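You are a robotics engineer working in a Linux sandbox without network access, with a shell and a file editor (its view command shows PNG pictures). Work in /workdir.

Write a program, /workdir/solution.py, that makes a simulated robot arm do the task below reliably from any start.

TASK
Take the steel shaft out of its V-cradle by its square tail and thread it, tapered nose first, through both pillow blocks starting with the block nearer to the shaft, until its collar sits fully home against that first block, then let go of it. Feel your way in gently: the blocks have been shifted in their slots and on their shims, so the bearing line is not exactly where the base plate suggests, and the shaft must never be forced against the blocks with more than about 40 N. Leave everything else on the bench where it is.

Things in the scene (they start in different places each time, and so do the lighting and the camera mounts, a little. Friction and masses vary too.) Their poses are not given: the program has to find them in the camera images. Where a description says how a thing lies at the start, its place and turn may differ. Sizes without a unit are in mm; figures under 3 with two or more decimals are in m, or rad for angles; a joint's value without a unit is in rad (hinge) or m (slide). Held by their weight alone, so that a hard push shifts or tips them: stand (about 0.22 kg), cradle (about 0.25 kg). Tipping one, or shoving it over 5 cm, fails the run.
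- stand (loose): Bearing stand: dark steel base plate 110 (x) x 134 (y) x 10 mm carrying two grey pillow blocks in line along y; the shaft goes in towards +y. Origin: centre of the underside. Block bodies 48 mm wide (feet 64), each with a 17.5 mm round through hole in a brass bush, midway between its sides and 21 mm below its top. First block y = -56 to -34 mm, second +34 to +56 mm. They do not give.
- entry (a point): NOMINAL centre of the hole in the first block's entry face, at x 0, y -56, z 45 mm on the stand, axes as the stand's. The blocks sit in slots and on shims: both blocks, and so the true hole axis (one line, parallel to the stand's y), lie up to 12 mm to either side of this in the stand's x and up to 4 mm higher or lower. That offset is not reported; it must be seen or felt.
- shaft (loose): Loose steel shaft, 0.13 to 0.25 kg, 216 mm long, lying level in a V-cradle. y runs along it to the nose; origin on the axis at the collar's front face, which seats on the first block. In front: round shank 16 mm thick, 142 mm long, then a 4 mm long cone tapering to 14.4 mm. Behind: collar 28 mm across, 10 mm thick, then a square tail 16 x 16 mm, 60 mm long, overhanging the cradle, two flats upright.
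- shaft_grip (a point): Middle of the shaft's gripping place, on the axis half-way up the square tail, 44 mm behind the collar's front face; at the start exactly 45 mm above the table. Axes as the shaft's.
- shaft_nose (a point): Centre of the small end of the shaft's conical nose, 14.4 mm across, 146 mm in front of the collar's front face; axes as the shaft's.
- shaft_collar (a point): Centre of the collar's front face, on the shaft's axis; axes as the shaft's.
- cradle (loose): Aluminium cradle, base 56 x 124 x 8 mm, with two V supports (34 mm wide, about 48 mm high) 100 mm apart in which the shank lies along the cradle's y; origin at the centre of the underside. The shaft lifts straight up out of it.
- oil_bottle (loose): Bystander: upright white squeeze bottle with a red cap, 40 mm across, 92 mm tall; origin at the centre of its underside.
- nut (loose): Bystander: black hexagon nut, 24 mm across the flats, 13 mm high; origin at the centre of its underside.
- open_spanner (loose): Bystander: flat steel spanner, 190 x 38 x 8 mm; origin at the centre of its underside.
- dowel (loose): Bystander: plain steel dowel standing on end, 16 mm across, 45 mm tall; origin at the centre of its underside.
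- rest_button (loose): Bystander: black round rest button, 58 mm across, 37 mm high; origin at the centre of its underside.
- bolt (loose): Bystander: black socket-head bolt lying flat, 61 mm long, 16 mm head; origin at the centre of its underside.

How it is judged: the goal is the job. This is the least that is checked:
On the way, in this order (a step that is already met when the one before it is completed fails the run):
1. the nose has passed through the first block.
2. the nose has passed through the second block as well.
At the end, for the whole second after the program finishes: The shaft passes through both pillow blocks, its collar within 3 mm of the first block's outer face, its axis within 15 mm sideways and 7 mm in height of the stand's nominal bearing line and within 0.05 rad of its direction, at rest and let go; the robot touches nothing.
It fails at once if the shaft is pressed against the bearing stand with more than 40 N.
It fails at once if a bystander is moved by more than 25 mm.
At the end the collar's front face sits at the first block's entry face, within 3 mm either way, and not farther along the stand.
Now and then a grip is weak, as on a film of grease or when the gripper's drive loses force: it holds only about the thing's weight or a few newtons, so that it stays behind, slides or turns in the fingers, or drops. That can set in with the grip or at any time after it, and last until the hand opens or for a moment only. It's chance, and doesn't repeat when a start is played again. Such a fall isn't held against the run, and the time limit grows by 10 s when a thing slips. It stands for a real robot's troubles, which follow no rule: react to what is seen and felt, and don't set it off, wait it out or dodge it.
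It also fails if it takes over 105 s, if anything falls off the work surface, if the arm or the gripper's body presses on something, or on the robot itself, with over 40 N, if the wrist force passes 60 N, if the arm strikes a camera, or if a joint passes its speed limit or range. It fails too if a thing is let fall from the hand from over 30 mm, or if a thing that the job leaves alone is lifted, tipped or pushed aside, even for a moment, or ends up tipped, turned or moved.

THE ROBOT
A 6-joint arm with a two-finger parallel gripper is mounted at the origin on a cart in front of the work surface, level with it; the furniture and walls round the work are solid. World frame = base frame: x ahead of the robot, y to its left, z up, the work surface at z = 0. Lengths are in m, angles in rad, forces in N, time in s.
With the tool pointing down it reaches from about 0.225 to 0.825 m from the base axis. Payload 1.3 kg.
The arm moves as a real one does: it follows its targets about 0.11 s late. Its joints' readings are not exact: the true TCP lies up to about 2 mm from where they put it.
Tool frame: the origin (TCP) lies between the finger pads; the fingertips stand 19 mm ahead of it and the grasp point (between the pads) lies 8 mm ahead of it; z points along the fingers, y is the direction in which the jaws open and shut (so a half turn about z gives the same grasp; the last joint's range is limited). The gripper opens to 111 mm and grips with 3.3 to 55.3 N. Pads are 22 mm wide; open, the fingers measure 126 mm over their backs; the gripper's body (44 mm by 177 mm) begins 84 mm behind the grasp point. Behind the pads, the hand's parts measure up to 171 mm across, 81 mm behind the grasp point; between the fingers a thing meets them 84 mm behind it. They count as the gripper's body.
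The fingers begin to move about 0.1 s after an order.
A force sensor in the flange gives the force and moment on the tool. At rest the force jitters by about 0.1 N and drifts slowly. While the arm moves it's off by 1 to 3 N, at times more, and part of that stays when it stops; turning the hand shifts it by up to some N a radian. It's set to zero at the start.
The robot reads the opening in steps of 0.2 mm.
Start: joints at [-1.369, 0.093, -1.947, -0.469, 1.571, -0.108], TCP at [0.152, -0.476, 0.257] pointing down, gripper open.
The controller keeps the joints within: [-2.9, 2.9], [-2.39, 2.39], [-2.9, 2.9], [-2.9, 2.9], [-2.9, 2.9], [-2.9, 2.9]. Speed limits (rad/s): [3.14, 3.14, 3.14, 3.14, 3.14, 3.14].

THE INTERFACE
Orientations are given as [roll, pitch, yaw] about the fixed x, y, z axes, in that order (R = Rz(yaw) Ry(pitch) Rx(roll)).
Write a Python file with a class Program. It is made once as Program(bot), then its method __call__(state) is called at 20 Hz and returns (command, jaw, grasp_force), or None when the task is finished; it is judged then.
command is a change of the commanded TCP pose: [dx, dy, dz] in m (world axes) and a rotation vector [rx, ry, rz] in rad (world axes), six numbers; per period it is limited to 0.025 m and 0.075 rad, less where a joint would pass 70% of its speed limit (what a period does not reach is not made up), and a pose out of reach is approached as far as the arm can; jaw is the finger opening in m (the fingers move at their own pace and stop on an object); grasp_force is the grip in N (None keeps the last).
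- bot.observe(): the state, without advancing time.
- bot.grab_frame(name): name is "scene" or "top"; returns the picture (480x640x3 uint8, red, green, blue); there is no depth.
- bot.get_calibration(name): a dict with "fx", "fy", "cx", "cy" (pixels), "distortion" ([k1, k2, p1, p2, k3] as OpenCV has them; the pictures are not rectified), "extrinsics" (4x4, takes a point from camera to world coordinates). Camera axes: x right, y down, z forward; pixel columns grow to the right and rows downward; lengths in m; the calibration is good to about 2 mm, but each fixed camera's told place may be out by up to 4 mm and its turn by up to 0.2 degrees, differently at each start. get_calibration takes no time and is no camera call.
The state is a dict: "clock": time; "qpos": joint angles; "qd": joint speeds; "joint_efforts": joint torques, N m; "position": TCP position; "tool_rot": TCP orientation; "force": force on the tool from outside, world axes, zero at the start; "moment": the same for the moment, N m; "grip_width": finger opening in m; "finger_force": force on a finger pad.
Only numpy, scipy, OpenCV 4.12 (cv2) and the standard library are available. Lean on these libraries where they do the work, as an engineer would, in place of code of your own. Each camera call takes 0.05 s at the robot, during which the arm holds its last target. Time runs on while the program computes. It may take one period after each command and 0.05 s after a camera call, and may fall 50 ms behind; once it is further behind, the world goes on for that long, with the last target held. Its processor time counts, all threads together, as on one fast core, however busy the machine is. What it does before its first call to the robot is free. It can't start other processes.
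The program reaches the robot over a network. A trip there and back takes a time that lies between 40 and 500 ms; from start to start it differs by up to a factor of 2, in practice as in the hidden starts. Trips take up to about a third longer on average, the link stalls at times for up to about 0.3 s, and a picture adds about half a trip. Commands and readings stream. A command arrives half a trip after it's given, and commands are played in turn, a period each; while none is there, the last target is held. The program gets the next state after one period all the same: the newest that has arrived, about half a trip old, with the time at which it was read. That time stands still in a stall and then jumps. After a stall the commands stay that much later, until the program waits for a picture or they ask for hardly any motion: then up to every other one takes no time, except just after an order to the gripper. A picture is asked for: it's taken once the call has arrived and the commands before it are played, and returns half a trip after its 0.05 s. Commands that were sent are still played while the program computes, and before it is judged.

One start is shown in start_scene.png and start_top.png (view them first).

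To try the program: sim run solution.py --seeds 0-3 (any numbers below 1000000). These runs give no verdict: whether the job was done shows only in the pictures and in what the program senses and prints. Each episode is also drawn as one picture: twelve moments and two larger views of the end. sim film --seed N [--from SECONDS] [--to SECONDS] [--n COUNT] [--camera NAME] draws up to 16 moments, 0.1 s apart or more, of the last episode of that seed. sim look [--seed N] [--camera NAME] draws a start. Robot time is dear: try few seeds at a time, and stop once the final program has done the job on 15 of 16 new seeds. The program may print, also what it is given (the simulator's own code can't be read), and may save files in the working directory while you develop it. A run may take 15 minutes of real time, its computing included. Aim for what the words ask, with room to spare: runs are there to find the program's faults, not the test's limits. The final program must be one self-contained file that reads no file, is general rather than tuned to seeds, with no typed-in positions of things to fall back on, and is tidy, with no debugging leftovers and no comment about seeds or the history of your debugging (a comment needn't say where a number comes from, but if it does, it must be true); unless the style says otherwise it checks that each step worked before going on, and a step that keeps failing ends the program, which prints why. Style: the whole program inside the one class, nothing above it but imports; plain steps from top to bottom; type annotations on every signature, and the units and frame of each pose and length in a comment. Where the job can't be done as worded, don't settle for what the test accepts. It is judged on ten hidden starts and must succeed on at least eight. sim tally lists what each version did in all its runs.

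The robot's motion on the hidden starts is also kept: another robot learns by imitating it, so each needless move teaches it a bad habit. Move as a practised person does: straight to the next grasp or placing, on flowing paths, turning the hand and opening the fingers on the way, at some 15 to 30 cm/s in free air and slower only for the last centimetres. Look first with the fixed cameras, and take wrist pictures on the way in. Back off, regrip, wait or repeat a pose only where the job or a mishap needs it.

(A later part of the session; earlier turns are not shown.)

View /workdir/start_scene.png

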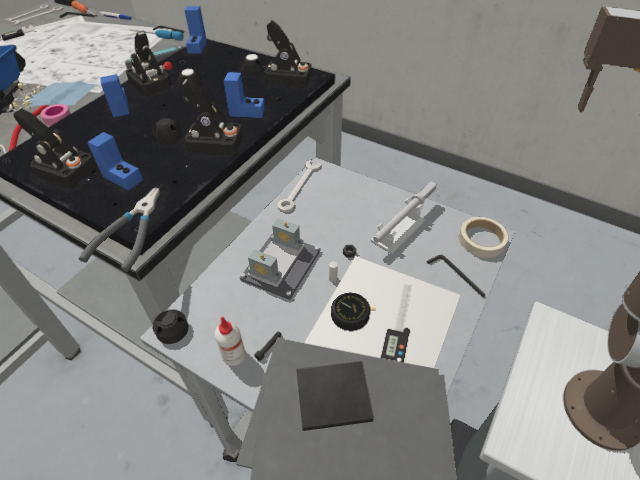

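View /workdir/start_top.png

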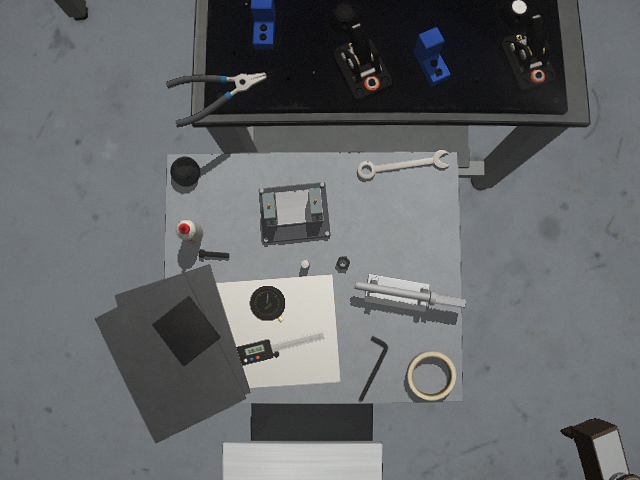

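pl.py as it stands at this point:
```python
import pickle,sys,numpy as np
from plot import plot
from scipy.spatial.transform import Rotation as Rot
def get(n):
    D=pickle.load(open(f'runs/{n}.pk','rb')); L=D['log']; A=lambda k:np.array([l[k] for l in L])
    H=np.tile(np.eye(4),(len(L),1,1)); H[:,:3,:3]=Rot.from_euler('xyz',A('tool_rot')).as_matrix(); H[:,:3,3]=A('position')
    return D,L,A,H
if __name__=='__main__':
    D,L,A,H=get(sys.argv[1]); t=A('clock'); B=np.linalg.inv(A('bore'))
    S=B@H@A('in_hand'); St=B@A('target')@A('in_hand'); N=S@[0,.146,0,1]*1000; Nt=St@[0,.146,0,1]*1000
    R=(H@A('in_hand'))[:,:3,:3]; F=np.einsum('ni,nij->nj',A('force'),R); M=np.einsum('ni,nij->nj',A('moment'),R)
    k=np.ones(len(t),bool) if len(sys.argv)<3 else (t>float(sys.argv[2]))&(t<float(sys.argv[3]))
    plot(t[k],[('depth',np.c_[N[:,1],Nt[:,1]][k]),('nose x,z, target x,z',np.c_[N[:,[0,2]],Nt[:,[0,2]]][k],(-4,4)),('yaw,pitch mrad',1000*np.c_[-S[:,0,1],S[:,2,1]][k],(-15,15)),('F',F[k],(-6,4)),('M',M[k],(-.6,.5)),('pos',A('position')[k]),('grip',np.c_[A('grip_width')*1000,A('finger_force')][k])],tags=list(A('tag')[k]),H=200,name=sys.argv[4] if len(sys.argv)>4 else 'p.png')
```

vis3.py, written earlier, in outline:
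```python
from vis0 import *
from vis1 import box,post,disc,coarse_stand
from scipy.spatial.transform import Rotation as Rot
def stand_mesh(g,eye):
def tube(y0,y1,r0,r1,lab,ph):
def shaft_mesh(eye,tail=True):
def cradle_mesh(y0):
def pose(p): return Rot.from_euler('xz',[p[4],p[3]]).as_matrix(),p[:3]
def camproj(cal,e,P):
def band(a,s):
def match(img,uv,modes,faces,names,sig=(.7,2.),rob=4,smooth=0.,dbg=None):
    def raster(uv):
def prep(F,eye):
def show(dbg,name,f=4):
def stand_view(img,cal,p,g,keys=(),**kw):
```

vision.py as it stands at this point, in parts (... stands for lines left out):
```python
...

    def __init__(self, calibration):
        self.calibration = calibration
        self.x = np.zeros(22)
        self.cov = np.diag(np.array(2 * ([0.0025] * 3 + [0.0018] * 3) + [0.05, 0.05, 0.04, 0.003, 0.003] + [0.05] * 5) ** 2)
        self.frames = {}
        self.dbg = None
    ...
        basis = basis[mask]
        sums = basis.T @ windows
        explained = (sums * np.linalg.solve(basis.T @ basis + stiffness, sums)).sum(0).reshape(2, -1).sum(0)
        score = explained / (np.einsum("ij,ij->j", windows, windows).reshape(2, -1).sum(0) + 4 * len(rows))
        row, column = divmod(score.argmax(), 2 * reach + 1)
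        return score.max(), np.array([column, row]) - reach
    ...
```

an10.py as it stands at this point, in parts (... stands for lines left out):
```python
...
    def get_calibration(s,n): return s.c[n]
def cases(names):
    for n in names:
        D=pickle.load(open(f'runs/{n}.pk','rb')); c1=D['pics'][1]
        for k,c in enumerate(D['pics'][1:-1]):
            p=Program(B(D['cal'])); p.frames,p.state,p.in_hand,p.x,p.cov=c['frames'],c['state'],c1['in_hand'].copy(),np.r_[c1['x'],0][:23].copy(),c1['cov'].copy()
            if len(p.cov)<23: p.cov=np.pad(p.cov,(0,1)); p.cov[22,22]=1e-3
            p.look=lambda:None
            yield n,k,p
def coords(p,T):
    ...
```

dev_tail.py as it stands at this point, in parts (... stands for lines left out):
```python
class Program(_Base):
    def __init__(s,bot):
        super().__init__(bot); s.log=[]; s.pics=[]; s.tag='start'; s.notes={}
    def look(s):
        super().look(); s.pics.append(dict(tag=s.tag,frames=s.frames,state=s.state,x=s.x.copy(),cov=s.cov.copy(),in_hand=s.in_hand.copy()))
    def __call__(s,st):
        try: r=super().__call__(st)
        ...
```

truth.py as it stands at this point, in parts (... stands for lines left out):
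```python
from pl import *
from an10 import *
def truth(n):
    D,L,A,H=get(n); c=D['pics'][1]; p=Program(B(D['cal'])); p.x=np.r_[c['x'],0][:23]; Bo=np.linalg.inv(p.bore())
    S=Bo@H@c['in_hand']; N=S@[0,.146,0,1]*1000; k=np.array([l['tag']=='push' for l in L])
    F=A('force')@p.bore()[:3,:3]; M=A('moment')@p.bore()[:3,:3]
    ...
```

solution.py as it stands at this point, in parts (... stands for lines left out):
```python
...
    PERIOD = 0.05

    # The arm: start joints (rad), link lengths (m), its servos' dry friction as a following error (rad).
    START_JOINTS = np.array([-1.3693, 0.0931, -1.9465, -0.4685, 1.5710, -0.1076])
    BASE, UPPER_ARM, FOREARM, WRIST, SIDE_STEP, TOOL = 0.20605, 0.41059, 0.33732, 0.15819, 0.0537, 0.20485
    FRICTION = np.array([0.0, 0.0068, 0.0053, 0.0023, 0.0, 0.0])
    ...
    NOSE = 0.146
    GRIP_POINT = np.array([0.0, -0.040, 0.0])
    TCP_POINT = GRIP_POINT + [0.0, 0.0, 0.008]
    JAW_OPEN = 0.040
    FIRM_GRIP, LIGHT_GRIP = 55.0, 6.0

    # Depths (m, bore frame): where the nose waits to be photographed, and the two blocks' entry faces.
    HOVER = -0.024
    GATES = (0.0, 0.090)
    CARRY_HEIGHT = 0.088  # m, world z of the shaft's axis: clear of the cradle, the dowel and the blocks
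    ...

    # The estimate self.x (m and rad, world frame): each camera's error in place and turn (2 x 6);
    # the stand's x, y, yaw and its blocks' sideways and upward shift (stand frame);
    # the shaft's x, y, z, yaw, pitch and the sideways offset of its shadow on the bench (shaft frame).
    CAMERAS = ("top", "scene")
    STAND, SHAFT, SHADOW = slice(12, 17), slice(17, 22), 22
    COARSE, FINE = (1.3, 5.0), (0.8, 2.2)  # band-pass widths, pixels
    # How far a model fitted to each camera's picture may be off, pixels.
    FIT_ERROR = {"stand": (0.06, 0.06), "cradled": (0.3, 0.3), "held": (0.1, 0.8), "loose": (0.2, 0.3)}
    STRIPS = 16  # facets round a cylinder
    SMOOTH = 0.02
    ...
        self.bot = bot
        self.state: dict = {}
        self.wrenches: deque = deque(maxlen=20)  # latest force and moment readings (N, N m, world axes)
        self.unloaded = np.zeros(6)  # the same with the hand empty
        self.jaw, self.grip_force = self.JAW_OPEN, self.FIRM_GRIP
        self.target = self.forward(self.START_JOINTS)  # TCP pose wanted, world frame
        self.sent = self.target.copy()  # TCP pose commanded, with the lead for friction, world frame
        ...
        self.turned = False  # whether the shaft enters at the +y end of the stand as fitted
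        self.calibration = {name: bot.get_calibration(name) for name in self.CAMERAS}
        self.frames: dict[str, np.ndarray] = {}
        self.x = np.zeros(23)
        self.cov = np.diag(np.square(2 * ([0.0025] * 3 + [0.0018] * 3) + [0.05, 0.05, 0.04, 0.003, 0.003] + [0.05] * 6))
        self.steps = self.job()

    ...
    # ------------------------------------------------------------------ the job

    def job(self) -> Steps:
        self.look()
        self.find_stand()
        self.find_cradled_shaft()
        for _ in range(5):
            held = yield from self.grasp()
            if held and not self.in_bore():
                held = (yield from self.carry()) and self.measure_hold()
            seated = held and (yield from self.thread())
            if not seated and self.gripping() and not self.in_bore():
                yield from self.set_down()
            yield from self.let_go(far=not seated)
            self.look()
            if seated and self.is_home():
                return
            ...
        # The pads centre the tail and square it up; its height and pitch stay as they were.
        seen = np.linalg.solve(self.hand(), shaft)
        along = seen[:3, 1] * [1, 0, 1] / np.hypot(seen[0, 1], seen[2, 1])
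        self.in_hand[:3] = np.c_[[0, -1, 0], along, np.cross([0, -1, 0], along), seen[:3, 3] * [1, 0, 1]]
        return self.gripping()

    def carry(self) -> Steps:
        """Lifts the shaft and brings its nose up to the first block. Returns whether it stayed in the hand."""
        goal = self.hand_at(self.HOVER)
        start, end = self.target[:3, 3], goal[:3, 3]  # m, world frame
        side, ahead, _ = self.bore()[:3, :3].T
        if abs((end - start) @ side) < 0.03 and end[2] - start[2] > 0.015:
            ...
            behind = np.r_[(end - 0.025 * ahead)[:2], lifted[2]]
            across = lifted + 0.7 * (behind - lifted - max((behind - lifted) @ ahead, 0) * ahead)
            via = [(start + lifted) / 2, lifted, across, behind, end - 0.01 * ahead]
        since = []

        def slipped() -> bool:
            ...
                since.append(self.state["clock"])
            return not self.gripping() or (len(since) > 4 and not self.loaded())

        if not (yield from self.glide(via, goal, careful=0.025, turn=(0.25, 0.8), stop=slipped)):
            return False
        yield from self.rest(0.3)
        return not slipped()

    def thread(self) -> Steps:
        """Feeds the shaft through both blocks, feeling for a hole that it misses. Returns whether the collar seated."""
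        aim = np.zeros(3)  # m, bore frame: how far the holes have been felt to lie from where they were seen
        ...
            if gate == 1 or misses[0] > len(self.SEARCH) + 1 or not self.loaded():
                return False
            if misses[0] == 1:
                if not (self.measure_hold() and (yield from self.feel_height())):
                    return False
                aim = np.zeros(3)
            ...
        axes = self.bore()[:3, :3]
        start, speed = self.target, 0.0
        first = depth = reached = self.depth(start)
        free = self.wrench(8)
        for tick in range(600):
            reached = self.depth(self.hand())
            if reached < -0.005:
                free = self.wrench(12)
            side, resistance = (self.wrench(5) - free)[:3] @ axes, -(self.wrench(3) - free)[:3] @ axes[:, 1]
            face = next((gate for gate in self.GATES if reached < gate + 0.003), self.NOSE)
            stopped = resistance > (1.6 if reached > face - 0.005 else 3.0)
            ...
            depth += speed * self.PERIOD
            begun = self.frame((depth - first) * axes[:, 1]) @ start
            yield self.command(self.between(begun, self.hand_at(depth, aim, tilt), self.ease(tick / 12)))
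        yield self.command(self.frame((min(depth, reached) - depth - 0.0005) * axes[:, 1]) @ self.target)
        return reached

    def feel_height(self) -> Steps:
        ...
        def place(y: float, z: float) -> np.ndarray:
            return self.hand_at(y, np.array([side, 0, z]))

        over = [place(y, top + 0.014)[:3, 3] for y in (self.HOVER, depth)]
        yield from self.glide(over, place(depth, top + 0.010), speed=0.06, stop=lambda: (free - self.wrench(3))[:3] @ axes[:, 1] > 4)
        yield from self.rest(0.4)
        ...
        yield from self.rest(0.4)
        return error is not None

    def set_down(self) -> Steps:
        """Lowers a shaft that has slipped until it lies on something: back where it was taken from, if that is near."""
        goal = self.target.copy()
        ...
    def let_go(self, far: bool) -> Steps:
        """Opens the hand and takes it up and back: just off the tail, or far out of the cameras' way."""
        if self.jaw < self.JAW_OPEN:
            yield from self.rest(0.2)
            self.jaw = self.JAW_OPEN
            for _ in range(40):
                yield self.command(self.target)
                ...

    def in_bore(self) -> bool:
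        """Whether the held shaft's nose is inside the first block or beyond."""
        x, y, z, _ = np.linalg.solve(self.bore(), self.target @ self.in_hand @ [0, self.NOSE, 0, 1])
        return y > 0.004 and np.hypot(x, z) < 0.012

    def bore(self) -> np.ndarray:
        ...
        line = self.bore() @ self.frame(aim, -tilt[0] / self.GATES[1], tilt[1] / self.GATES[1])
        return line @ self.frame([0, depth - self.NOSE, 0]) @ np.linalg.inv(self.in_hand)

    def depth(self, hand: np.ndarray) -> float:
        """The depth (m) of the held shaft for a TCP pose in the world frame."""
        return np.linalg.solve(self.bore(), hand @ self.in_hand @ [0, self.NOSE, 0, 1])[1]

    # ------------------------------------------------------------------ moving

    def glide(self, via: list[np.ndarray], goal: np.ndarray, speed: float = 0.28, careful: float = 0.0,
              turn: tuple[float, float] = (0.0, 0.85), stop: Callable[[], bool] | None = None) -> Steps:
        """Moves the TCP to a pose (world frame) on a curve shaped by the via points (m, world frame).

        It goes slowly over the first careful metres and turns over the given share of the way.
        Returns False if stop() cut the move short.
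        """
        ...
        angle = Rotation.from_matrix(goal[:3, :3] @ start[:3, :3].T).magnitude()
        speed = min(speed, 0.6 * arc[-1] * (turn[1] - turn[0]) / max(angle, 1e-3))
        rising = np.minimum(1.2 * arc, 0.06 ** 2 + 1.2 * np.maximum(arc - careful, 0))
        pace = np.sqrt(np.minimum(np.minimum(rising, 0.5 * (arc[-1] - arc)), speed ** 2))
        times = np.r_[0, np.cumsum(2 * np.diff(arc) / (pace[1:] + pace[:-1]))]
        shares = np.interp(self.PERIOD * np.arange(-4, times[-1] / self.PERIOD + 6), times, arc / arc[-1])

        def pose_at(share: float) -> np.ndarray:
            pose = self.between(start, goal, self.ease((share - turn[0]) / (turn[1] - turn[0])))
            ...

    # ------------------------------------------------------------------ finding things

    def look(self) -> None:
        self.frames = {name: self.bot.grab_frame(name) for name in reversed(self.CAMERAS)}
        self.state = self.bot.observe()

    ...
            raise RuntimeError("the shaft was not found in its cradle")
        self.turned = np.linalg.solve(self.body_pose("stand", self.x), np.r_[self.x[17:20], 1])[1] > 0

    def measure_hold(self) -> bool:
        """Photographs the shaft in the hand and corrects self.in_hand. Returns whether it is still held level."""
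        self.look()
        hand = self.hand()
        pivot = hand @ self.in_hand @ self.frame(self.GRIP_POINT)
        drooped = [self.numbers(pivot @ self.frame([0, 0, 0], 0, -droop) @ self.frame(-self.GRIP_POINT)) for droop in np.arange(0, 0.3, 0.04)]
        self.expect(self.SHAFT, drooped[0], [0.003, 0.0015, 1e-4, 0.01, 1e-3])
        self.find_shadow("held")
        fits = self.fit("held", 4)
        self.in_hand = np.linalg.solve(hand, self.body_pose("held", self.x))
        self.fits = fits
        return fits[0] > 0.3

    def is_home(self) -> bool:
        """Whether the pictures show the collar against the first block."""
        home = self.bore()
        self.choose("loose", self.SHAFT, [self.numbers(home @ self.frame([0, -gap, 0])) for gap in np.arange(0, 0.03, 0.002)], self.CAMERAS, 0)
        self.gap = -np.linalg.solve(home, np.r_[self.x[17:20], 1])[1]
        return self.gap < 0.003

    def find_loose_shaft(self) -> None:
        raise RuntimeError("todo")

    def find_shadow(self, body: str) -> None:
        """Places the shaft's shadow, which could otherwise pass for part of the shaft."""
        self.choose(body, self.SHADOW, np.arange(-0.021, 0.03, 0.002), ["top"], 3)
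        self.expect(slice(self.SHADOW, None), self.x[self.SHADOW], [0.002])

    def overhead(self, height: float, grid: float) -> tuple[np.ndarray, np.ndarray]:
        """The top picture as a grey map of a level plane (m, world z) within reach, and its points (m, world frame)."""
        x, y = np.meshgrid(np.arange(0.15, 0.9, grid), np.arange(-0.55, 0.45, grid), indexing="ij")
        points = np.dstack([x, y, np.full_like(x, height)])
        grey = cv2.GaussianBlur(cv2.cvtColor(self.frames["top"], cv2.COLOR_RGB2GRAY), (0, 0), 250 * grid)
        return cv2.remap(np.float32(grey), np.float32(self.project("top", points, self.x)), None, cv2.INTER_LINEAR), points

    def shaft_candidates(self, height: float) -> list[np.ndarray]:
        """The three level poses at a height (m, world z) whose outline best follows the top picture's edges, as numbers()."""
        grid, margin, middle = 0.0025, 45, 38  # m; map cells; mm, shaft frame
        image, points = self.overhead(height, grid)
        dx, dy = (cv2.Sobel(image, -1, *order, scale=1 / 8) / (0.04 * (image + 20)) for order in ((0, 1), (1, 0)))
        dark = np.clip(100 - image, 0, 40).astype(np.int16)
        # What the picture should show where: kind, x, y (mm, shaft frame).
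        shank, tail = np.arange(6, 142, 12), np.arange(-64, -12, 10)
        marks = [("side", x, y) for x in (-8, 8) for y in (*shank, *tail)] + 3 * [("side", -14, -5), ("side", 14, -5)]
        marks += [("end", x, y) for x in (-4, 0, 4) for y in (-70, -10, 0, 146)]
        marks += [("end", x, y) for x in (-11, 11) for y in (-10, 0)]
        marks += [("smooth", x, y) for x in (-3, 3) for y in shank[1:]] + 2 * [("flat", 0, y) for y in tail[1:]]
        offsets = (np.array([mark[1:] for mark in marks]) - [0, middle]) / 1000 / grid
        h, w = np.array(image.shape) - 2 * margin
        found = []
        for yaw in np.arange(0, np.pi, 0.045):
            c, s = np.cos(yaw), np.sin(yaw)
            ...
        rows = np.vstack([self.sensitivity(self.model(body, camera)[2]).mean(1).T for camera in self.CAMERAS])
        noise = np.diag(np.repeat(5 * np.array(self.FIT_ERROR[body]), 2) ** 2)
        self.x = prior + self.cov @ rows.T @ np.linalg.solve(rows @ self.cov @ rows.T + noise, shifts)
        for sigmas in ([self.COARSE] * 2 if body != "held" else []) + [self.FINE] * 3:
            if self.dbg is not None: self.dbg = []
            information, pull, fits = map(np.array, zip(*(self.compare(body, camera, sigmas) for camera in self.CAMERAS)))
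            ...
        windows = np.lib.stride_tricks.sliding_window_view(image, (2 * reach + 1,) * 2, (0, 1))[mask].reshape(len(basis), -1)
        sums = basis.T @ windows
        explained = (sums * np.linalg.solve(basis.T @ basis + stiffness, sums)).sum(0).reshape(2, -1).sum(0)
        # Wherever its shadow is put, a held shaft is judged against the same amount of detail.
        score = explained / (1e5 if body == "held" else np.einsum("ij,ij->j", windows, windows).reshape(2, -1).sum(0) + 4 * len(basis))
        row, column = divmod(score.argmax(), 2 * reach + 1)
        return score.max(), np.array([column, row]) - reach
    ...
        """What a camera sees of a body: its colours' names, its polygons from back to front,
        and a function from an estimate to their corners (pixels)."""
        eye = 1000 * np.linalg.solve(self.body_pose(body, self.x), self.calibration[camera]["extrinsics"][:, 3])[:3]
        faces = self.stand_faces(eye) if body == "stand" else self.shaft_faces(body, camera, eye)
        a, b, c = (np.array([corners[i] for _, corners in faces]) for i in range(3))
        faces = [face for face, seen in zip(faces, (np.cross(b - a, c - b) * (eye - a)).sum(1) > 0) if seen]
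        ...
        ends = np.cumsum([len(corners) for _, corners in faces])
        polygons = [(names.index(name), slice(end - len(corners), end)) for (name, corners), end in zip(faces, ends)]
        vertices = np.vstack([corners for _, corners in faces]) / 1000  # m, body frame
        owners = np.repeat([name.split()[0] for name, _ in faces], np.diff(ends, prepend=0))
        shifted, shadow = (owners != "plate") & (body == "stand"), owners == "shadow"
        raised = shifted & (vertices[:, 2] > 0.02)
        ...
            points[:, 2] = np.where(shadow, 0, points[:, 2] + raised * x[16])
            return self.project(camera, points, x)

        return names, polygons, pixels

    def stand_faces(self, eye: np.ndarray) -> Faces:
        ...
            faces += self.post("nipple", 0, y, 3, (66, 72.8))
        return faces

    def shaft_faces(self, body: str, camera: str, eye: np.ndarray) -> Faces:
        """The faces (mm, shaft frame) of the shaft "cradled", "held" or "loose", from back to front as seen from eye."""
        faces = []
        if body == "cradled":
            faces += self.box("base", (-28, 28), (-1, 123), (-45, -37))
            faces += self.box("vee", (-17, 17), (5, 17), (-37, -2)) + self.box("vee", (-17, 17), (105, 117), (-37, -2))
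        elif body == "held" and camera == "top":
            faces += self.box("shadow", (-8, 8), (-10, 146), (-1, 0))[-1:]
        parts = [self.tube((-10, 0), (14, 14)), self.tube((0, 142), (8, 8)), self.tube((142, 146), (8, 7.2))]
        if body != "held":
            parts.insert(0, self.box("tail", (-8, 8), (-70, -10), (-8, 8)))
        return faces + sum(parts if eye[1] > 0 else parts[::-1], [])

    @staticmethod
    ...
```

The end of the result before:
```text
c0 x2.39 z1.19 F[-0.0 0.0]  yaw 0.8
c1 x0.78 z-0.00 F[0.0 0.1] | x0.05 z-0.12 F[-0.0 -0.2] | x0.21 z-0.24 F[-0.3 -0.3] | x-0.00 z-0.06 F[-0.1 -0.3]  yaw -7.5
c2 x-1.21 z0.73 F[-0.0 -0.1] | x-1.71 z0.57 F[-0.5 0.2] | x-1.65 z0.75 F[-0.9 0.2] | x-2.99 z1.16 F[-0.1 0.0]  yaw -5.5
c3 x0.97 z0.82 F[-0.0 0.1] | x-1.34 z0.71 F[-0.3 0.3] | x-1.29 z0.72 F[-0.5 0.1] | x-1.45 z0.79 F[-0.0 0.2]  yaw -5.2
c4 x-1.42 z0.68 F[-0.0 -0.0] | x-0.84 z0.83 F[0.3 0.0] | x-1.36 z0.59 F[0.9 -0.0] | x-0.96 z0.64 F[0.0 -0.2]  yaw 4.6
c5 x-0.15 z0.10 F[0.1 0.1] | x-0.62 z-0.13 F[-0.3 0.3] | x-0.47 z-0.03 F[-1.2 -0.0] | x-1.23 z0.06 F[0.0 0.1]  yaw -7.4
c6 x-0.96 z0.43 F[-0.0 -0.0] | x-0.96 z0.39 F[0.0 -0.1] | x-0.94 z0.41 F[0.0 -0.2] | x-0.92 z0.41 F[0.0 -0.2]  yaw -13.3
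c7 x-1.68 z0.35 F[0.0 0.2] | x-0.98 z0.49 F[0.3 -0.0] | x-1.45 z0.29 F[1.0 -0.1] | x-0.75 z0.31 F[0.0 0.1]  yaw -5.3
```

```bash
cd /workdir; export OMP_NUM_THREADS=1 OPENBLAS_NUM_THREADS=1; cat > an12.py <<'E'
from an10 import *
from pl import get
C=np.arange(-9,9.01,.1)
def curve(u,I,full):
    d=u[None]-C[:,None]
    ins=np.clip((8-np.abs(d))/1.9+.5,0,1); e=np.clip(d/8,-.97,.97)
    bs=[ins,ins*np.sqrt(1-e*e),np.exp(-d**2/(2*1.3**2)),ins*e,(1-ins)*(d>0),(1-ins)*(d<0)]
    w=np.clip(((9.8 if full else 6)-np.abs(d))/.5,0,1)
    A=np.stack(bs,-1); Aw=A*w[...,None]; reg=np.diag([1e-6,1e-6,1e-6,0.01 if full else 1e3,1e-6,1e-6])
    co=np.linalg.solve(Aw.transpose(0,2,1)@A+reg,(Aw*I[:,None]).sum(1)[...,None])
    r=I-(A@co)[...,0]; mu=(w*I).sum(1)/w.sum(1)
    c=np.log((w*r*r).sum(1)/(w*(I-mu[:,None])**2).sum(1))
    return np.where((co[:,1,0]+co[:,2,0]>10)&(co[:,1,0]>0),c,0)
def est(xy,I):
    ys=np.arange(15,136,30)[:4]+15.; o=[]
    n,s=np.meshgrid(np.arange(-9,9,.05),np.arange(-.03,.03,.001)); pr=0
    for full in(0,1):
        cur=[curve(xy[m,0],I[m],full) for m in ((np.abs(xy[:,1]-y)<15)&(np.abs(xy[:,0])<20) for y in ys)]
        cost=sum(np.interp(n+s*(y-146),C,c) for y,c in zip(ys,cur)); k=(cost+pr).argmin()
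        pr=99*(np.abs(n-n.flat[k])>1.5)+99*(np.abs(s-s.flat[k])>.01)
        o.append(np.array([n.flat[k],s.flat[k]*1000,cost.flat[k]/4]))
    return o
def nose_end(xy,I,c):
    m=(np.abs(xy[:,0]-c)<2.5)&(xy[:,1]>130)&(xy[:,1]<158); y,v=xy[m,1],I[m]
    Y=np.arange(138,154,.1); r=[]
    for e in Y:
        A=np.c_[np.clip((e-y)/1.9+.5,0,1),np.ones(len(y))]; r.append(np.linalg.lstsq(A,v,rcond=None)[1].sum())
    return Y[np.argmin(r)]-146
if __name__=='__main__':
  for n,k,p in cases(sys.argv[1:]):
    D,L,A,H=get(n); j=np.flatnonzero(A('clock')<p.state['clock']-.2)[-1]
    T=p.hand()@p.in_hand; xy,I=coords(p,T); I=I.mean(1); o=est(xy,I)
    print(n,k,*o,'end %.1f'%nose_end(xy,I,o[0][0]),'dt %.2f'%(p.state['clock']-L[j]['clock']),'before',(L[j]['qpos']-L[j]['joints'])[[0,4,5]]*1000,'after',(p.state['qpos']-L[j]['joints'])[[0,4,5]]*1000,'qd',p.state['qd'][[0,4,5]]*1000,'lever %.2f'%(T[:3,1]@(T@[0,.146,0,1])[:3]))
E
python3 an12.py c{0..7}
```

```text
c0 0 [ 2.    0.   -4.32] [ 1.9   0.   -4.49] end 1.5 dt 0.57 before [-5.3  -2.56 -6.25] after [-2.09 -1.66 -0.51] qd [  6.26  63.87 -12.06] lever 0.14
c1 0 [ 2.3  -8.   -2.89] [ 0.85 -4.   -3.18] end -2.6 dt 0.63 before [-8.55 -3.22 -1.58] after [-2.04 -2.01 -1.08] qd [ -8.98 -51.12 -11.24] lever -0.11
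c2 0 [ 1.7  -7.   -4.41] [ 2.4   2.   -3.76] end 1.1 dt 0.41 before [ 2.96 -2.26 -0.09] after [-0.76 -0.94  0.91] qd [  1.6  -23.65  -0.32] lever 0.07
c2 1 [ 1.7  -7.   -4.31] [ 1.75 -9.   -3.92] end 1.3 dt 0.41 before [ 2.03 -0.22 -0.03] after [ 0.48 -0.34 -0.08] qd [-0.29 -0.59  0.75] lever 0.07
c2 2 [ 2.3 -8.  -4.4] [  1.2  -13.    -3.66] end 0.8 dt 0.43 before [ 0.38 -0.23 -0.32] after [ 0.45 -0.18  0.09] qd [-1.24 -1.38  3.63] lever 0.07
c3 0 [ 2.4  -7.   -3.14] [ 2.25 -9.   -3.68] end 7.7 dt 0.43 before [ 6.9  -0.63 -0.38] after [ 2.61 -0.31 -0.04] qd [-10.89  -8.67  -2.81] lever -0.01
c3 1 [ 2.35 -6.   -2.7 ] [  2.3  -12.    -3.14] end -1.9 dt 0.43 before [ 0.53 -0.54  0.31] after [ 0.5  -0.33 -0.17] qd [1.   0.31 8.62] lever -0.01
c3 2 [ 3.1  -7.   -3.24] [ 3.15 -6.   -3.67] end -1.7 dt 0.43 before [ 0.57 -0.28 -0.25] after [ 0.58 -0.25 -0.18] qd [-0.48 -4.25 -2.19] lever -0.01
c3 3 [ 2.85 -6.   -3.59] [ 2.85 -6.   -4.04] end -1.2 dt 0.43 before [ 0.77  0.64 -0.27] after [-2.54 -0.03 -0.09] qd [ 7.82 -5.87  2.52] lever -0.01
c4 0 [-0.95  3.   -4.26] [-0.7  8.  -4. ] end -3.0 dt 0.62 before [ 7.18 -0.52 -0.64] after [-1.6  -0.65 -1.19] qd [ -0.48 -20.58  13.52] lever 0.05
c4 1 [ 0.1   3.   -4.18] [ 0.15  8.   -3.76] end -3.5 dt 0.55 before [ 0.69 -0.39 -0.01] after [ 0.69 -0.13 -0.03] qd [-0.95  0.2   1.17] lever 0.04
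c4 2 [ 1.05  3.   -4.31] [ 0.9   3.   -4.15] end 7.9 dt 0.58 before [ 0.73 -0.13  0.05] after [ 0.73 -0.08  0.04] qd [-0.82  0.   -2.55] lever 0.04
c5 0 [  1.85 -11.    -3.1 ] [ 1.9 -9.  -3.1] end 0.2 dt 0.56 before [ 0.98 -1.21  0.76] after [ 0.89 -0.32  0.75] qd [ -2.02  -3.35 -10.99] lever -0.02
c5 1 [  1.05 -10.    -3.13] [ 1.6  -8.   -2.52] end 0.1 dt 0.53 before [ 0.58 -0.22 -0.15] after [ 0.53 -0.22 -0.1 ] qd [-2.96  5.08 -0.72] lever -0.02
c5 2 [  2.45 -10.    -2.99] [  2.45 -10.    -3.18] end 0.1 dt 0.58 before [ 0.56 -0.21  0.01] after [ 0.56 -0.25  0.07] qd [-2.34  5.16  0.37] lever -0.02
c6 0 [  3.   -15.    -3.49] [  2.6  -18.    -3.52] end 2.6 dt 0.71 before [ 0.39 -1.41  2.01] after [ 2.96 -0.43  0.11] qd [-16.73  -1.44  -1.4 ] lever -0.04
c6 1 [  2.85 -14.    -4.02] [  2.6 -13.   -4.1] end -0.0 dt 0.64 before [ 0.56 -0.3  -0.02] after [ 0.56 -0.29 -0.03] qd [-1.18  0.31  0.72] lever -0.03
c6 2 [  2.9  -14.    -3.77] [  2.15 -14.    -3.39] end -3.8 dt 0.63 before [ 0.62 -0.32 -0.48] after [ 0.64 -0.2   0.12] qd [-0.01  1.31  9.11] lever -0.03
c7 0 [ 1.4  -6.   -3.71] [ 1.3  -6.   -4.05] end -1.4 dt 0.62 before [ 0.46 -0.51  0.33] after [ 0.45 -0.57  0.35] qd [-0.3   2.15  1.37] lever 0.05
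c7 1 [ 1.4  -6.   -2.95] [ 1.3  -9.   -3.32] end 0.3 dt 0.56 before [ 0.59 -0.26  0.03] after [ 0.54 -0.3  -0.27] qd [-0.78  1.94 -0.36] lever 0.05
c7 2 [ 1.85 -4.   -2.66] [ 1.65 -6.   -3.43] end -0.7 dt 0.83 before [ 0.57 -0.25 -0.07] after [ 0.62 -0.33  0.04] qd [ 1.25  0.03 -2.27] lever 0.05
```

```bash
cd /workdir; export OMP_NUM_THREADS=1 OPENBLAS_NUM_THREADS=1; cp solution.py v1.py; python3 - <<'E'
s=open('solution.py').read()
def rep(a,b):
    global s
    assert s.count(a)==1,(s.count(a),a)
    s=s.replace(a,b)
def cut(a,b,new):
    global s
    i=s.index(a); j=s.index(b,i); s=s[:i]+new+s[j:]
rep("[-1.3693, 0.0931, -1.9465, -0.4685, 1.5710, -0.1076]","[-1.3688, 0.0931, -1.9465, -0.4685, 1.5708, -0.1076]")
rep("    JAW_OPEN = 0.040\n","    DROOP = 0.003  # rad by which the shaft's weight turns it in the hand\n    JAW_OPEN = 0.040\n")
rep("HOVER = -0.024","HOVER = -0.020")
rep("    # the shaft's x, y, z, yaw, pitch and the sideways offset of its shadow on the bench (shaft frame).\n","    # the shaft's x, y, z, yaw and pitch.\n")
rep("STAND, SHAFT, SHADOW = slice(12, 17), slice(17, 22), 22","STAND, SHAFT = slice(12, 17), slice(17, 22)")
rep('''"held": (0.1, 0.8), ''',"")
rep("np.zeros(23)","np.zeros(22)"); rep("[0.05] * 6","[0.05] * 5")
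rep("        self.unloaded = np.zeros(6)  # the same with the hand empty\n","        self.unloaded, self.free = np.zeros(6), np.zeros(6)  # the same with the hand empty, and holding the shaft clear\n")
rep("        self.look()\n        self.find_stand()","        self.look(*self.CAMERAS)\n        self.find_stand()")
rep("            self.look()\n            if seated and","            self.look(*self.CAMERAS)\n            if seated and")
rep("                self.look()\n            self.check","                self.look(*self.CAMERAS)\n            self.check")
rep('''    def look(self) -> None:
        self.frames = {name: self.bot.grab_frame(name) for name in reversed(self.CAMERAS)}''','''    def look(self, *cameras: str) -> None:
        self.frames = {name: self.bot.grab_frame(name) for name in cameras}''')
rep('''seen[:3, 3] * [1, 0, 1]]
''','''seen[:3, 3] * [1, 0, 1]]
        self.in_hand = self.pitched(self.in_hand, -self.DROOP)
        self.free = self.unloaded - [0, 0, 1.9, 0, 0, 0]  # N, a shaft of middling weight
''')
cut("        goal = self.hand_at(self.HOVER)\n","        since = []",'''        start, behind = self.target[:3, 3], self.hand_at(self.HOVER - 0.035)[:3, 3]  # m, world frame
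        side, ahead, _ = self.bore()[:3, :3].T
        if abs((behind - start) @ side) < 0.03 and behind[2] - start[2] > 0.015:
            via = [np.r_[start[:2], behind[2]]]
        else:
            lifted = start + [0, 0, max(self.CARRY_HEIGHT - (self.target @ self.in_hand)[2, 3], 0.025)]
            behind[2] = lifted[2]
            across = lifted + 0.7 * (behind - lifted - max((behind - lifted) @ ahead, 0) * ahead)
            via = [(start + lifted) / 2, lifted, across, behind]
''')
cut("        if not (yield from self.glide(via, goal, careful","    def thread(",'''        return (yield from self.present(via, 0.28, slipped))

    def present(self, via: list[np.ndarray], speed: float, stop: Callable[[], bool] | None = None) -> Steps:
        """Brings the nose up to the first block by the via points (m, world frame) and photographs it there.

        It arrives creeping along the bore, so that the joints' play lies as it will on entering.
        Returns whether the shaft is still held as it should be.
        """
        via = via + [self.hand_at(self.HOVER - back)[:3, 3] for back in (0.026, 0.010)]
        if not (yield from self.glide(via, self.hand_at(self.HOVER), speed, careful=0.025, creep=0.010, turn=(0.25, 0.75), stop=stop)):
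            return False
        yield from self.rest(0.1)
        return self.loaded() and self.measure_hold()

''')
rep("held = (yield from self.carry()) and self.measure_hold()","held = yield from self.carry()")
rep("if not (self.measure_hold() and (yield from self.feel_height())):","if not (yield from self.feel_height()):")
rep('''        free = self.wrench(8)
        for tick''','''        for tick''')
rep('''                free = self.wrench(12)
            side, resistance = (self.wrench(5) - free)[:3] @ axes, -(self.wrench(3) - free)[:3] @ axes[:, 1]''','''                self.free = self.wrench(12)
            side, resistance = (self.wrench(5) - self.free)[:3] @ axes, (self.free - self.wrench(3))[:3] @ axes[:, 1]''')
rep('''        yield self.command(self.frame((min(depth, reached) - depth - 0.0005) * axes[:, 1]) @ self.target)
''','''        # A short step back in the target takes the strain off the arm without drawing the shaft out.
        halt = self.frame(min(reached - depth, 0) * axes[:, 1]) @ self.target
        for back in [0.003] * 5 + [0.0] * 2:
            yield self.command(self.frame(-back * axes[:, 1]) @ halt)
''')
cut("        over = [place(","    def set_down",'''        clear = yield from self.glide([place(self.HOVER, top + 0.012)[:3, 3]], place(depth, top + 0.012), speed=0.04,
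                                      stop=lambda: (free - self.wrench(3))[:3] @ axes[:, 1] > 3)
        yield from self.rest(0.5)
        free, felt = self.wrench(5), False
        for z in np.arange(top + 0.012, top - 0.010, -0.007 * self.PERIOD) if clear else []:
            yield self.command(place(depth, z))
            moment = (self.wrench(3) - free)[3:] @ axes[:, 0]
            if felt := moment > 0.08:
                # The wrist and the pads give about 1 mm at the nose for every 0.13 N m.
                error = top - moment / 130 - self.nose(self.hand())[2]
                # A small error is the cameras'; a larger one means that the shaft has turned in the fingers.
                shift = np.clip(error, -0.001, 0.001)
                turn = (error - shift) / (self.NOSE - self.GRIP_POINT[1])
                self.in_hand = self.pitched(self.in_hand @ self.frame([0, 0, shift]), turn)
                break
        raised = self.target[:3, 3] + [0, 0, 0.012]  # m, world frame
        away = [raised, raised - (self.depth(self.target) - self.HOVER + 0.02) * axes[:, 1]]
        return (yield from self.present(away, 0.1)) and felt

''')
rep('''            yield from self.rest(0.2)
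            self.jaw = self.JAW_OPEN''','''            self.jaw = self.JAW_OPEN''')
rep("        x, y, z, _ = np.linalg.solve(self.bore(), self.target @ self.in_hand @ [0, self.NOSE, 0, 1])\n","        x, y, z = self.nose(self.target)\n")
cut("    def depth(self","    # ------------------------------------------------------------------ moving",'''    def nose(self, hand: np.ndarray) -> np.ndarray:
        """The held shaft's nose (m, bore frame) for a TCP pose in the world frame."""
        return np.linalg.solve(self.bore(), hand @ self.in_hand @ [0, self.NOSE, 0, 1])[:3]

    def depth(self, hand: np.ndarray) -> float:
        """The held shaft's depth (m) for a TCP pose in the world frame."""
        return self.nose(hand)[1]

    def pitched(self, shaft: np.ndarray, angle: float) -> np.ndarray:
        """A shaft pose (any frame) turned nose up about the grip by an angle (rad)."""
        return shaft @ self.frame(self.GRIP_POINT, 0, angle) @ self.frame(-self.GRIP_POINT)

''')
rep("careful: float = 0.0,\n","careful: float = 0.0, creep: float = 0.0,\n")
rep("It goes slowly over the first careful metres and turns over the given share of the way.","It goes slowly over the first careful metres, creeps over the last creep metres and turns over the given share of the way.")
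rep('''        pace = np.sqrt(np.minimum(np.minimum(rising, 0.5 * (arc[-1] - arc)), speed ** 2))
''','''        pace = np.sqrt(np.minimum(np.minimum(rising, 0.5 * (arc[-1] - arc)), speed ** 2))
        if creep:
            pace = np.minimum(pace, 0.012 + 3.5 * np.maximum(arc[-1] - creep - arc, 0))
''')
cut("    def measure_hold(","    def is_home",'''    def measure_hold(self) -> bool:
        """Measures from above how the shaft lies sideways in the hand, and corrects self.in_hand.

        Its shadow often hugs one side, so its line is taken mainly from the shading across the shank.
        Returns whether the shank was seen.
        """
        self.look("top")
        shaft = self.hand() @ self.in_hand
        x, y = np.mgrid[-20:20.1:0.25, 15:135:0.5]  # mm, shaft frame
        uv = self.project("top", np.c_[x.ravel(), y.ravel(), 0 * x.ravel()] / 1000 @ shaft[:3, :3].T + shaft[:3, 3], self.x)
        # Every pixel's own place on the shaft: together they sample its cross-section finely.
        pixels, first = np.unique(np.int32(np.round(uv)), axis=0, return_index=True)
        off_centre = (pixels - uv[first]) @ np.linalg.inv([(uv[x.shape[1]] - uv[0]) / 0.25, (uv[1] - uv[0]) / 0.5])
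        x, y = x.flat[first] + off_centre[:, 0], y.flat[first] + off_centre[:, 1]
        grey = self.frames["top"][np.clip(pixels[:, 1], 0, 479), np.clip(pixels[:, 0], 0, 639)].mean(1)
        offsets = np.arange(-11, 11.01, 0.1)  # mm, shaft frame
        at_nose, slope = np.meshgrid(offsets, np.arange(-0.03, 0.03, 0.001))
        cost = np.zeros_like(slope)
        for middle in (30, 60, 90, 120):  # mm, shaft frame
            piece = abs(y - middle) < 15
            for outline in (False, True):
                misfit = self.shading_misfit(x[piece] - offsets[:, None], grey[piece], outline)
                cost += np.interp(at_nose + slope * (middle - 1000 * self.NOSE), offsets, misfit) / 8
        best = cost.argmin()
        self.held = at_nose.flat[best], 1000 * slope.flat[best], cost.flat[best]
        seen = self.frame([at_nose.flat[best] / 1000, self.NOSE, 0], -slope.flat[best]) @ self.frame([0, -self.NOSE, 0])
        if cost.flat[best] < -1.2:
            self.in_hand = self.in_hand @ seen
        return cost.flat[best] < -1.2

    @staticmethod
    def shading_misfit(across: np.ndarray, grey: np.ndarray, outline: bool) -> np.ndarray:
        """How badly grey values match a lit 16 mm cylinder, for each row of distances from its axis (mm).

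        The measure is the logarithm of the share left unexplained: of the ridge alone, or out to beyond the outline.
        """
        inside, sine = np.clip((8 - abs(across)) / 1.9 + 0.5, 0, 1), np.clip(across / 8, -0.97, 0.97)
        terms = [inside * np.sqrt(1 - sine ** 2), np.exp(-(across / 1.3) ** 2 / 2), inside]  # diffuse, highlight, ambient
        if outline:
            terms += [inside * sine, (1 - inside) * (across > 0), (1 - inside) * (across < 0)]  # side light, backgrounds
        basis, weight = np.dstack(terms), np.clip(((9.8 if outline else 6.0) - abs(across)) / 0.5, 0, 1)
        weighted = basis.transpose(0, 2, 1) * weight[:, None]
        levels = np.linalg.solve(weighted @ basis + 1e-4 * np.eye(len(terms)), weighted @ grey[:, None])
        left = (weight * (grey - (basis @ levels)[..., 0]) ** 2).sum(1)
        spread = (weight * (grey - (weight @ grey / weight.sum(1))[:, None]) ** 2).sum(1)
        ridge = (levels[:, 0, 0] > 0) & (levels[:, :2, 0].sum(1) > 10)
        return np.where(ridge, np.log((left + 1) / (spread + 1)), 0)

''')
cut("    def find_loose_shaft","    def overhead",'''    def find_loose_shaft(self) -> None:
        """Finds the shaft wherever it has come to rest: on the bench, on the cradle or part of the way in."""
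        eye, options = self.calibration["top"]["extrinsics"][:3, 3], []
        for level in self.shaft_candidates(0.03):
            middle = (self.frame(level[:3], level[3]) @ [0, 0.038, 0, 1])[:3]  # m, world frame
            for z in np.arange(0.012, 0.06, 0.011):  # m, world z of the middle, which stays on the top camera's ray
                centre = eye + (middle - eye) * (eye[2] - z) / (eye[2] - middle[2])
                slopes = [pitch for pitch in np.arange(-4, 5) * 0.08 - 0.04 if z - 0.108 * abs(pitch) > 0.004]
                options += [self.numbers(self.frame(centre, level[3], pitch) @ self.frame([0, -0.038, 0])) for pitch in slopes]
        self.choose("loose", self.SHAFT, options, self.CAMERAS, 3)
        self.expect(self.SHAFT, self.x[self.SHAFT], [0.01, 0.01, 0.006, 0.03, 0.05])
        self.fit("loose", 3)
        self.raw = self.x[17:].copy()
        # Where it lies on something known, that fixes its height and pitch better than the pictures do.
        pose, spread = self.x[self.SHAFT].copy(), [0.01, 0.01, 0.006, 0.03, 0.05]
        for z, pitch in ((0.014, -0.042), (0.045, 0.0)):  # m and rad: collar and nose on the bench; level in the cradle
            if abs(pose[2] - z) < 0.005 and abs(pose[4] - pitch) < 0.04:
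                pose[[2, 4]], spread = (z, pitch), [0.01, 0.01, 1e-4, 0.03, 1e-3]
        self.expect(self.SHAFT, pose, spread)
        self.fits = self.fit("loose", 2)
        if self.fits.mean() < 0.2:
            raise RuntimeError("the shaft was not found again")
        shaft = np.linalg.solve(self.bore(), self.body_pose("shaft", self.x))  # bore frame
        miss = shaft[:3, 3] - shaft[:3, 1] * shaft[1, 3] / shaft[1, 1]  # m, bore frame: where its axis crosses the entry face
        depth = (shaft @ [0, self.NOSE, 0, 1])[1]
        if depth > 0.004 and np.linalg.norm(miss) < 0.009:
            through = self.frame([0, depth - self.NOSE, 0]) if depth > self.GATES[1] + 0.004 else self.frame(-miss) @ shaft
            self.x[self.SHAFT] = self.numbers(self.bore() @ through)

''')
rep('''        for sigmas in ([self.COARSE] * 2 if body != "held" else []) + [self.FINE] * 3:''','''        for sigmas in [self.COARSE] * 2 + [self.FINE] * 3:''')
rep('''        # Wherever its shadow is put, a held shaft is judged against the same amount of detail.
        score = explained / (1e5 if body == "held" else np''','''        score = explained / (np''')
rep("self.shaft_faces(body, camera, eye)","self.shaft_faces(body, eye)")
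cut("        owners = np.repeat","        return names, polygons",'''        shifted = np.repeat([body == "stand" and "plate" not in name for name, _ in faces], np.diff(ends, prepend=0))
        raised = shifted & (vertices[:, 2] > 0.02)

        def pixels(x: np.ndarray) -> np.ndarray:
            pose = self.body_pose(body, x)
            points = vertices + np.outer(shifted, [x[15], 0, 0]) + np.outer(raised, [0, 0, x[16]])
            return self.project(camera, points @ pose[:3, :3].T + pose[:3, 3], x)

''')
rep("def shaft_faces(self, body: str, camera: str, eye","def shaft_faces(self, body: str, eye")
rep('''"cradled", "held" or "loose"''','''"cradled" or "loose"''')
cut('''        elif body == "held" and''',"        return faces + sum(parts",'''        parts = [self.box("tail", (-8, 8), (-70, -10), (-8, 8)), self.tube((-10, 0), (14, 14)),
                 self.tube((0, 142), (8, 8)), self.tube((142, 146), (8, 7.2))]
''')
open('solution.py','w').write(s)
E
sed -i 's/def look(s):/def look(s,*a):/; s/super().look();/super().look(*a);/' dev_tail.py
cat >> dev_tail.py <<'E'
def _mh(s):
    r=_Base.measure_hold(s); print('   held',np.array(s.held),r); return r
Program.measure_hold=_mh
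def _ih(s):
    r=_Base.is_home(s); print('   home',r,s.scores[:8]); return r
Program.is_home=_ih
def _fl(s):
    _Base.find_loose_shaft(s); print('   loose',s.raw*1000,s.x[17:]*1000,s.fits)
Program.find_loose_shaft=_fl
E
sed -i "s/p.x,p.cov=c\['frames'\].*/p.x,p.cov=c['frames'],c['state'],c1['in_hand'].copy(),c1['x'][:22].copy(),c1['cov'][:22,:22].copy()/; /len(p.cov)<23/d; s/p.look=lambda:None/p.look=lambda *a:None/" an10.py; sed -i "s/np.r_\[c\['x'\],0\]\[:23\]/c['x'][:22]/" truth.py
cat > an13.py <<'E'
from an10 import *
for n,k,p in cases(['c%d'%i for i in range(8)]):
    t=time.process_time(); r=p.measure_hold(); print(n,k,r,np.array(p.held),'%.2f'%(time.process_time()-t))
from vis3 import show
dbg=[]
for n in ['c0','c2','c3','c6']:
    D=pickle.load(open(f'runs/{n}.pk','rb')); p=Program(B(D['cal'])); c=D['pics'][1]; p.x,p.cov=c['x'][:22].copy(),c['cov'][:22,:22].copy(); p.frames=D['pics'][-1]['frames']; p.dbg=[]
    t=time.process_time(); x=p.x.copy(); p.check_stand(); print('stand',(p.x-x)[12:17]*1000); p.find_loose_shaft(); dbg+=p.dbg
    print(n,p.raw*1000,p.x[17:]*1000,p.fits,(np.linalg.solve(p.bore(),np.r_[p.x[17:20],1]))*1000,time.process_time()-t)
show(dbg,'m.png',3)
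E
python3 an13.py
```

View /workdir/m.png

```text
c0 0 True [ 2.   0.  -4.4] 0.08
c1 0 True [ 2.3  -7.   -2.76] 0.08
c2 0 True [ 1.7  -7.   -4.03] 0.07
c2 1 True [ 1.7  -7.   -4.07] 0.07
c2 2 True [ 2.3  -8.   -3.93] 0.08
c3 0 True [ 2.3  -8.   -3.41] 0.06
c3 1 True [ 2.4  -6.   -2.79] 0.06
c3 2 True [ 3.1  -7.   -3.45] 0.06
c3 3 True [ 2.9  -5.   -3.81] 0.06
c4 0 True [-0.9  4.  -4.1] 0.08
c4 1 True [ 0.1   3.   -3.94] 0.07
c4 2 True [ 1.1   4.   -4.18] 0.08
c5 0 True [  1.9 -10.   -3.1] 0.09
c5 1 True [  1.1  -10.    -2.63] 0.07
c5 2 True [ 2.5  -9.   -3.08] 0.08
c6 0 True [  3.   -15.    -3.47] 0.07
c6 1 True [  2.8  -14.    -3.99] 0.07
c6 2 True [  2.9  -14.    -3.53] 0.07
c7 0 True [ 1.4  -6.   -3.86] 0.10
c7 1 True [ 1.3  -8.   -3.12] 0.07
c7 2 True [ 1.8  -5.   -3.02] 0.09
stand [0. 0. 0. 0. 0.]
c0 [ 620.35 -106.75    8.31 -196.23    7.91] [ 620.47 -106.8     7.45 -199.43   -6.9 ] [0.86 0.73] [   4.14 -149.54  -40.65 1000.  ] 1.914394197
stand [-1.28 -0.05  0.15 -0.11  0.4 ]
c2 [ 648.77  -13.31   45.94 -155.65   -0.39] [ 649.77  -13.29   46.84 -164.85    0.  ] [0.83 0.68] [   0.      0.43    0.   1000.  ] 1.6648224370000007
stand [0. 0. 0. 0. 0.]
c3 [  467.3     87.71    50.29 -3052.85  -104.2 ] [  467.87    87.3     50.21 -3054.74   -80.16] [0.27 0.2 ] [-166.17   60.72    6.03 1000.  ] 1.762440432
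stand [0. 0. 0. 0. 0.]
c6 [647.62 -46.2   49.67  19.67 102.94] [650.44 -47.23  46.16 -49.7    0.  ] [0.82 0.73] [   0.     -0.81    0.   1000.  ] 1.6411600569999996
```

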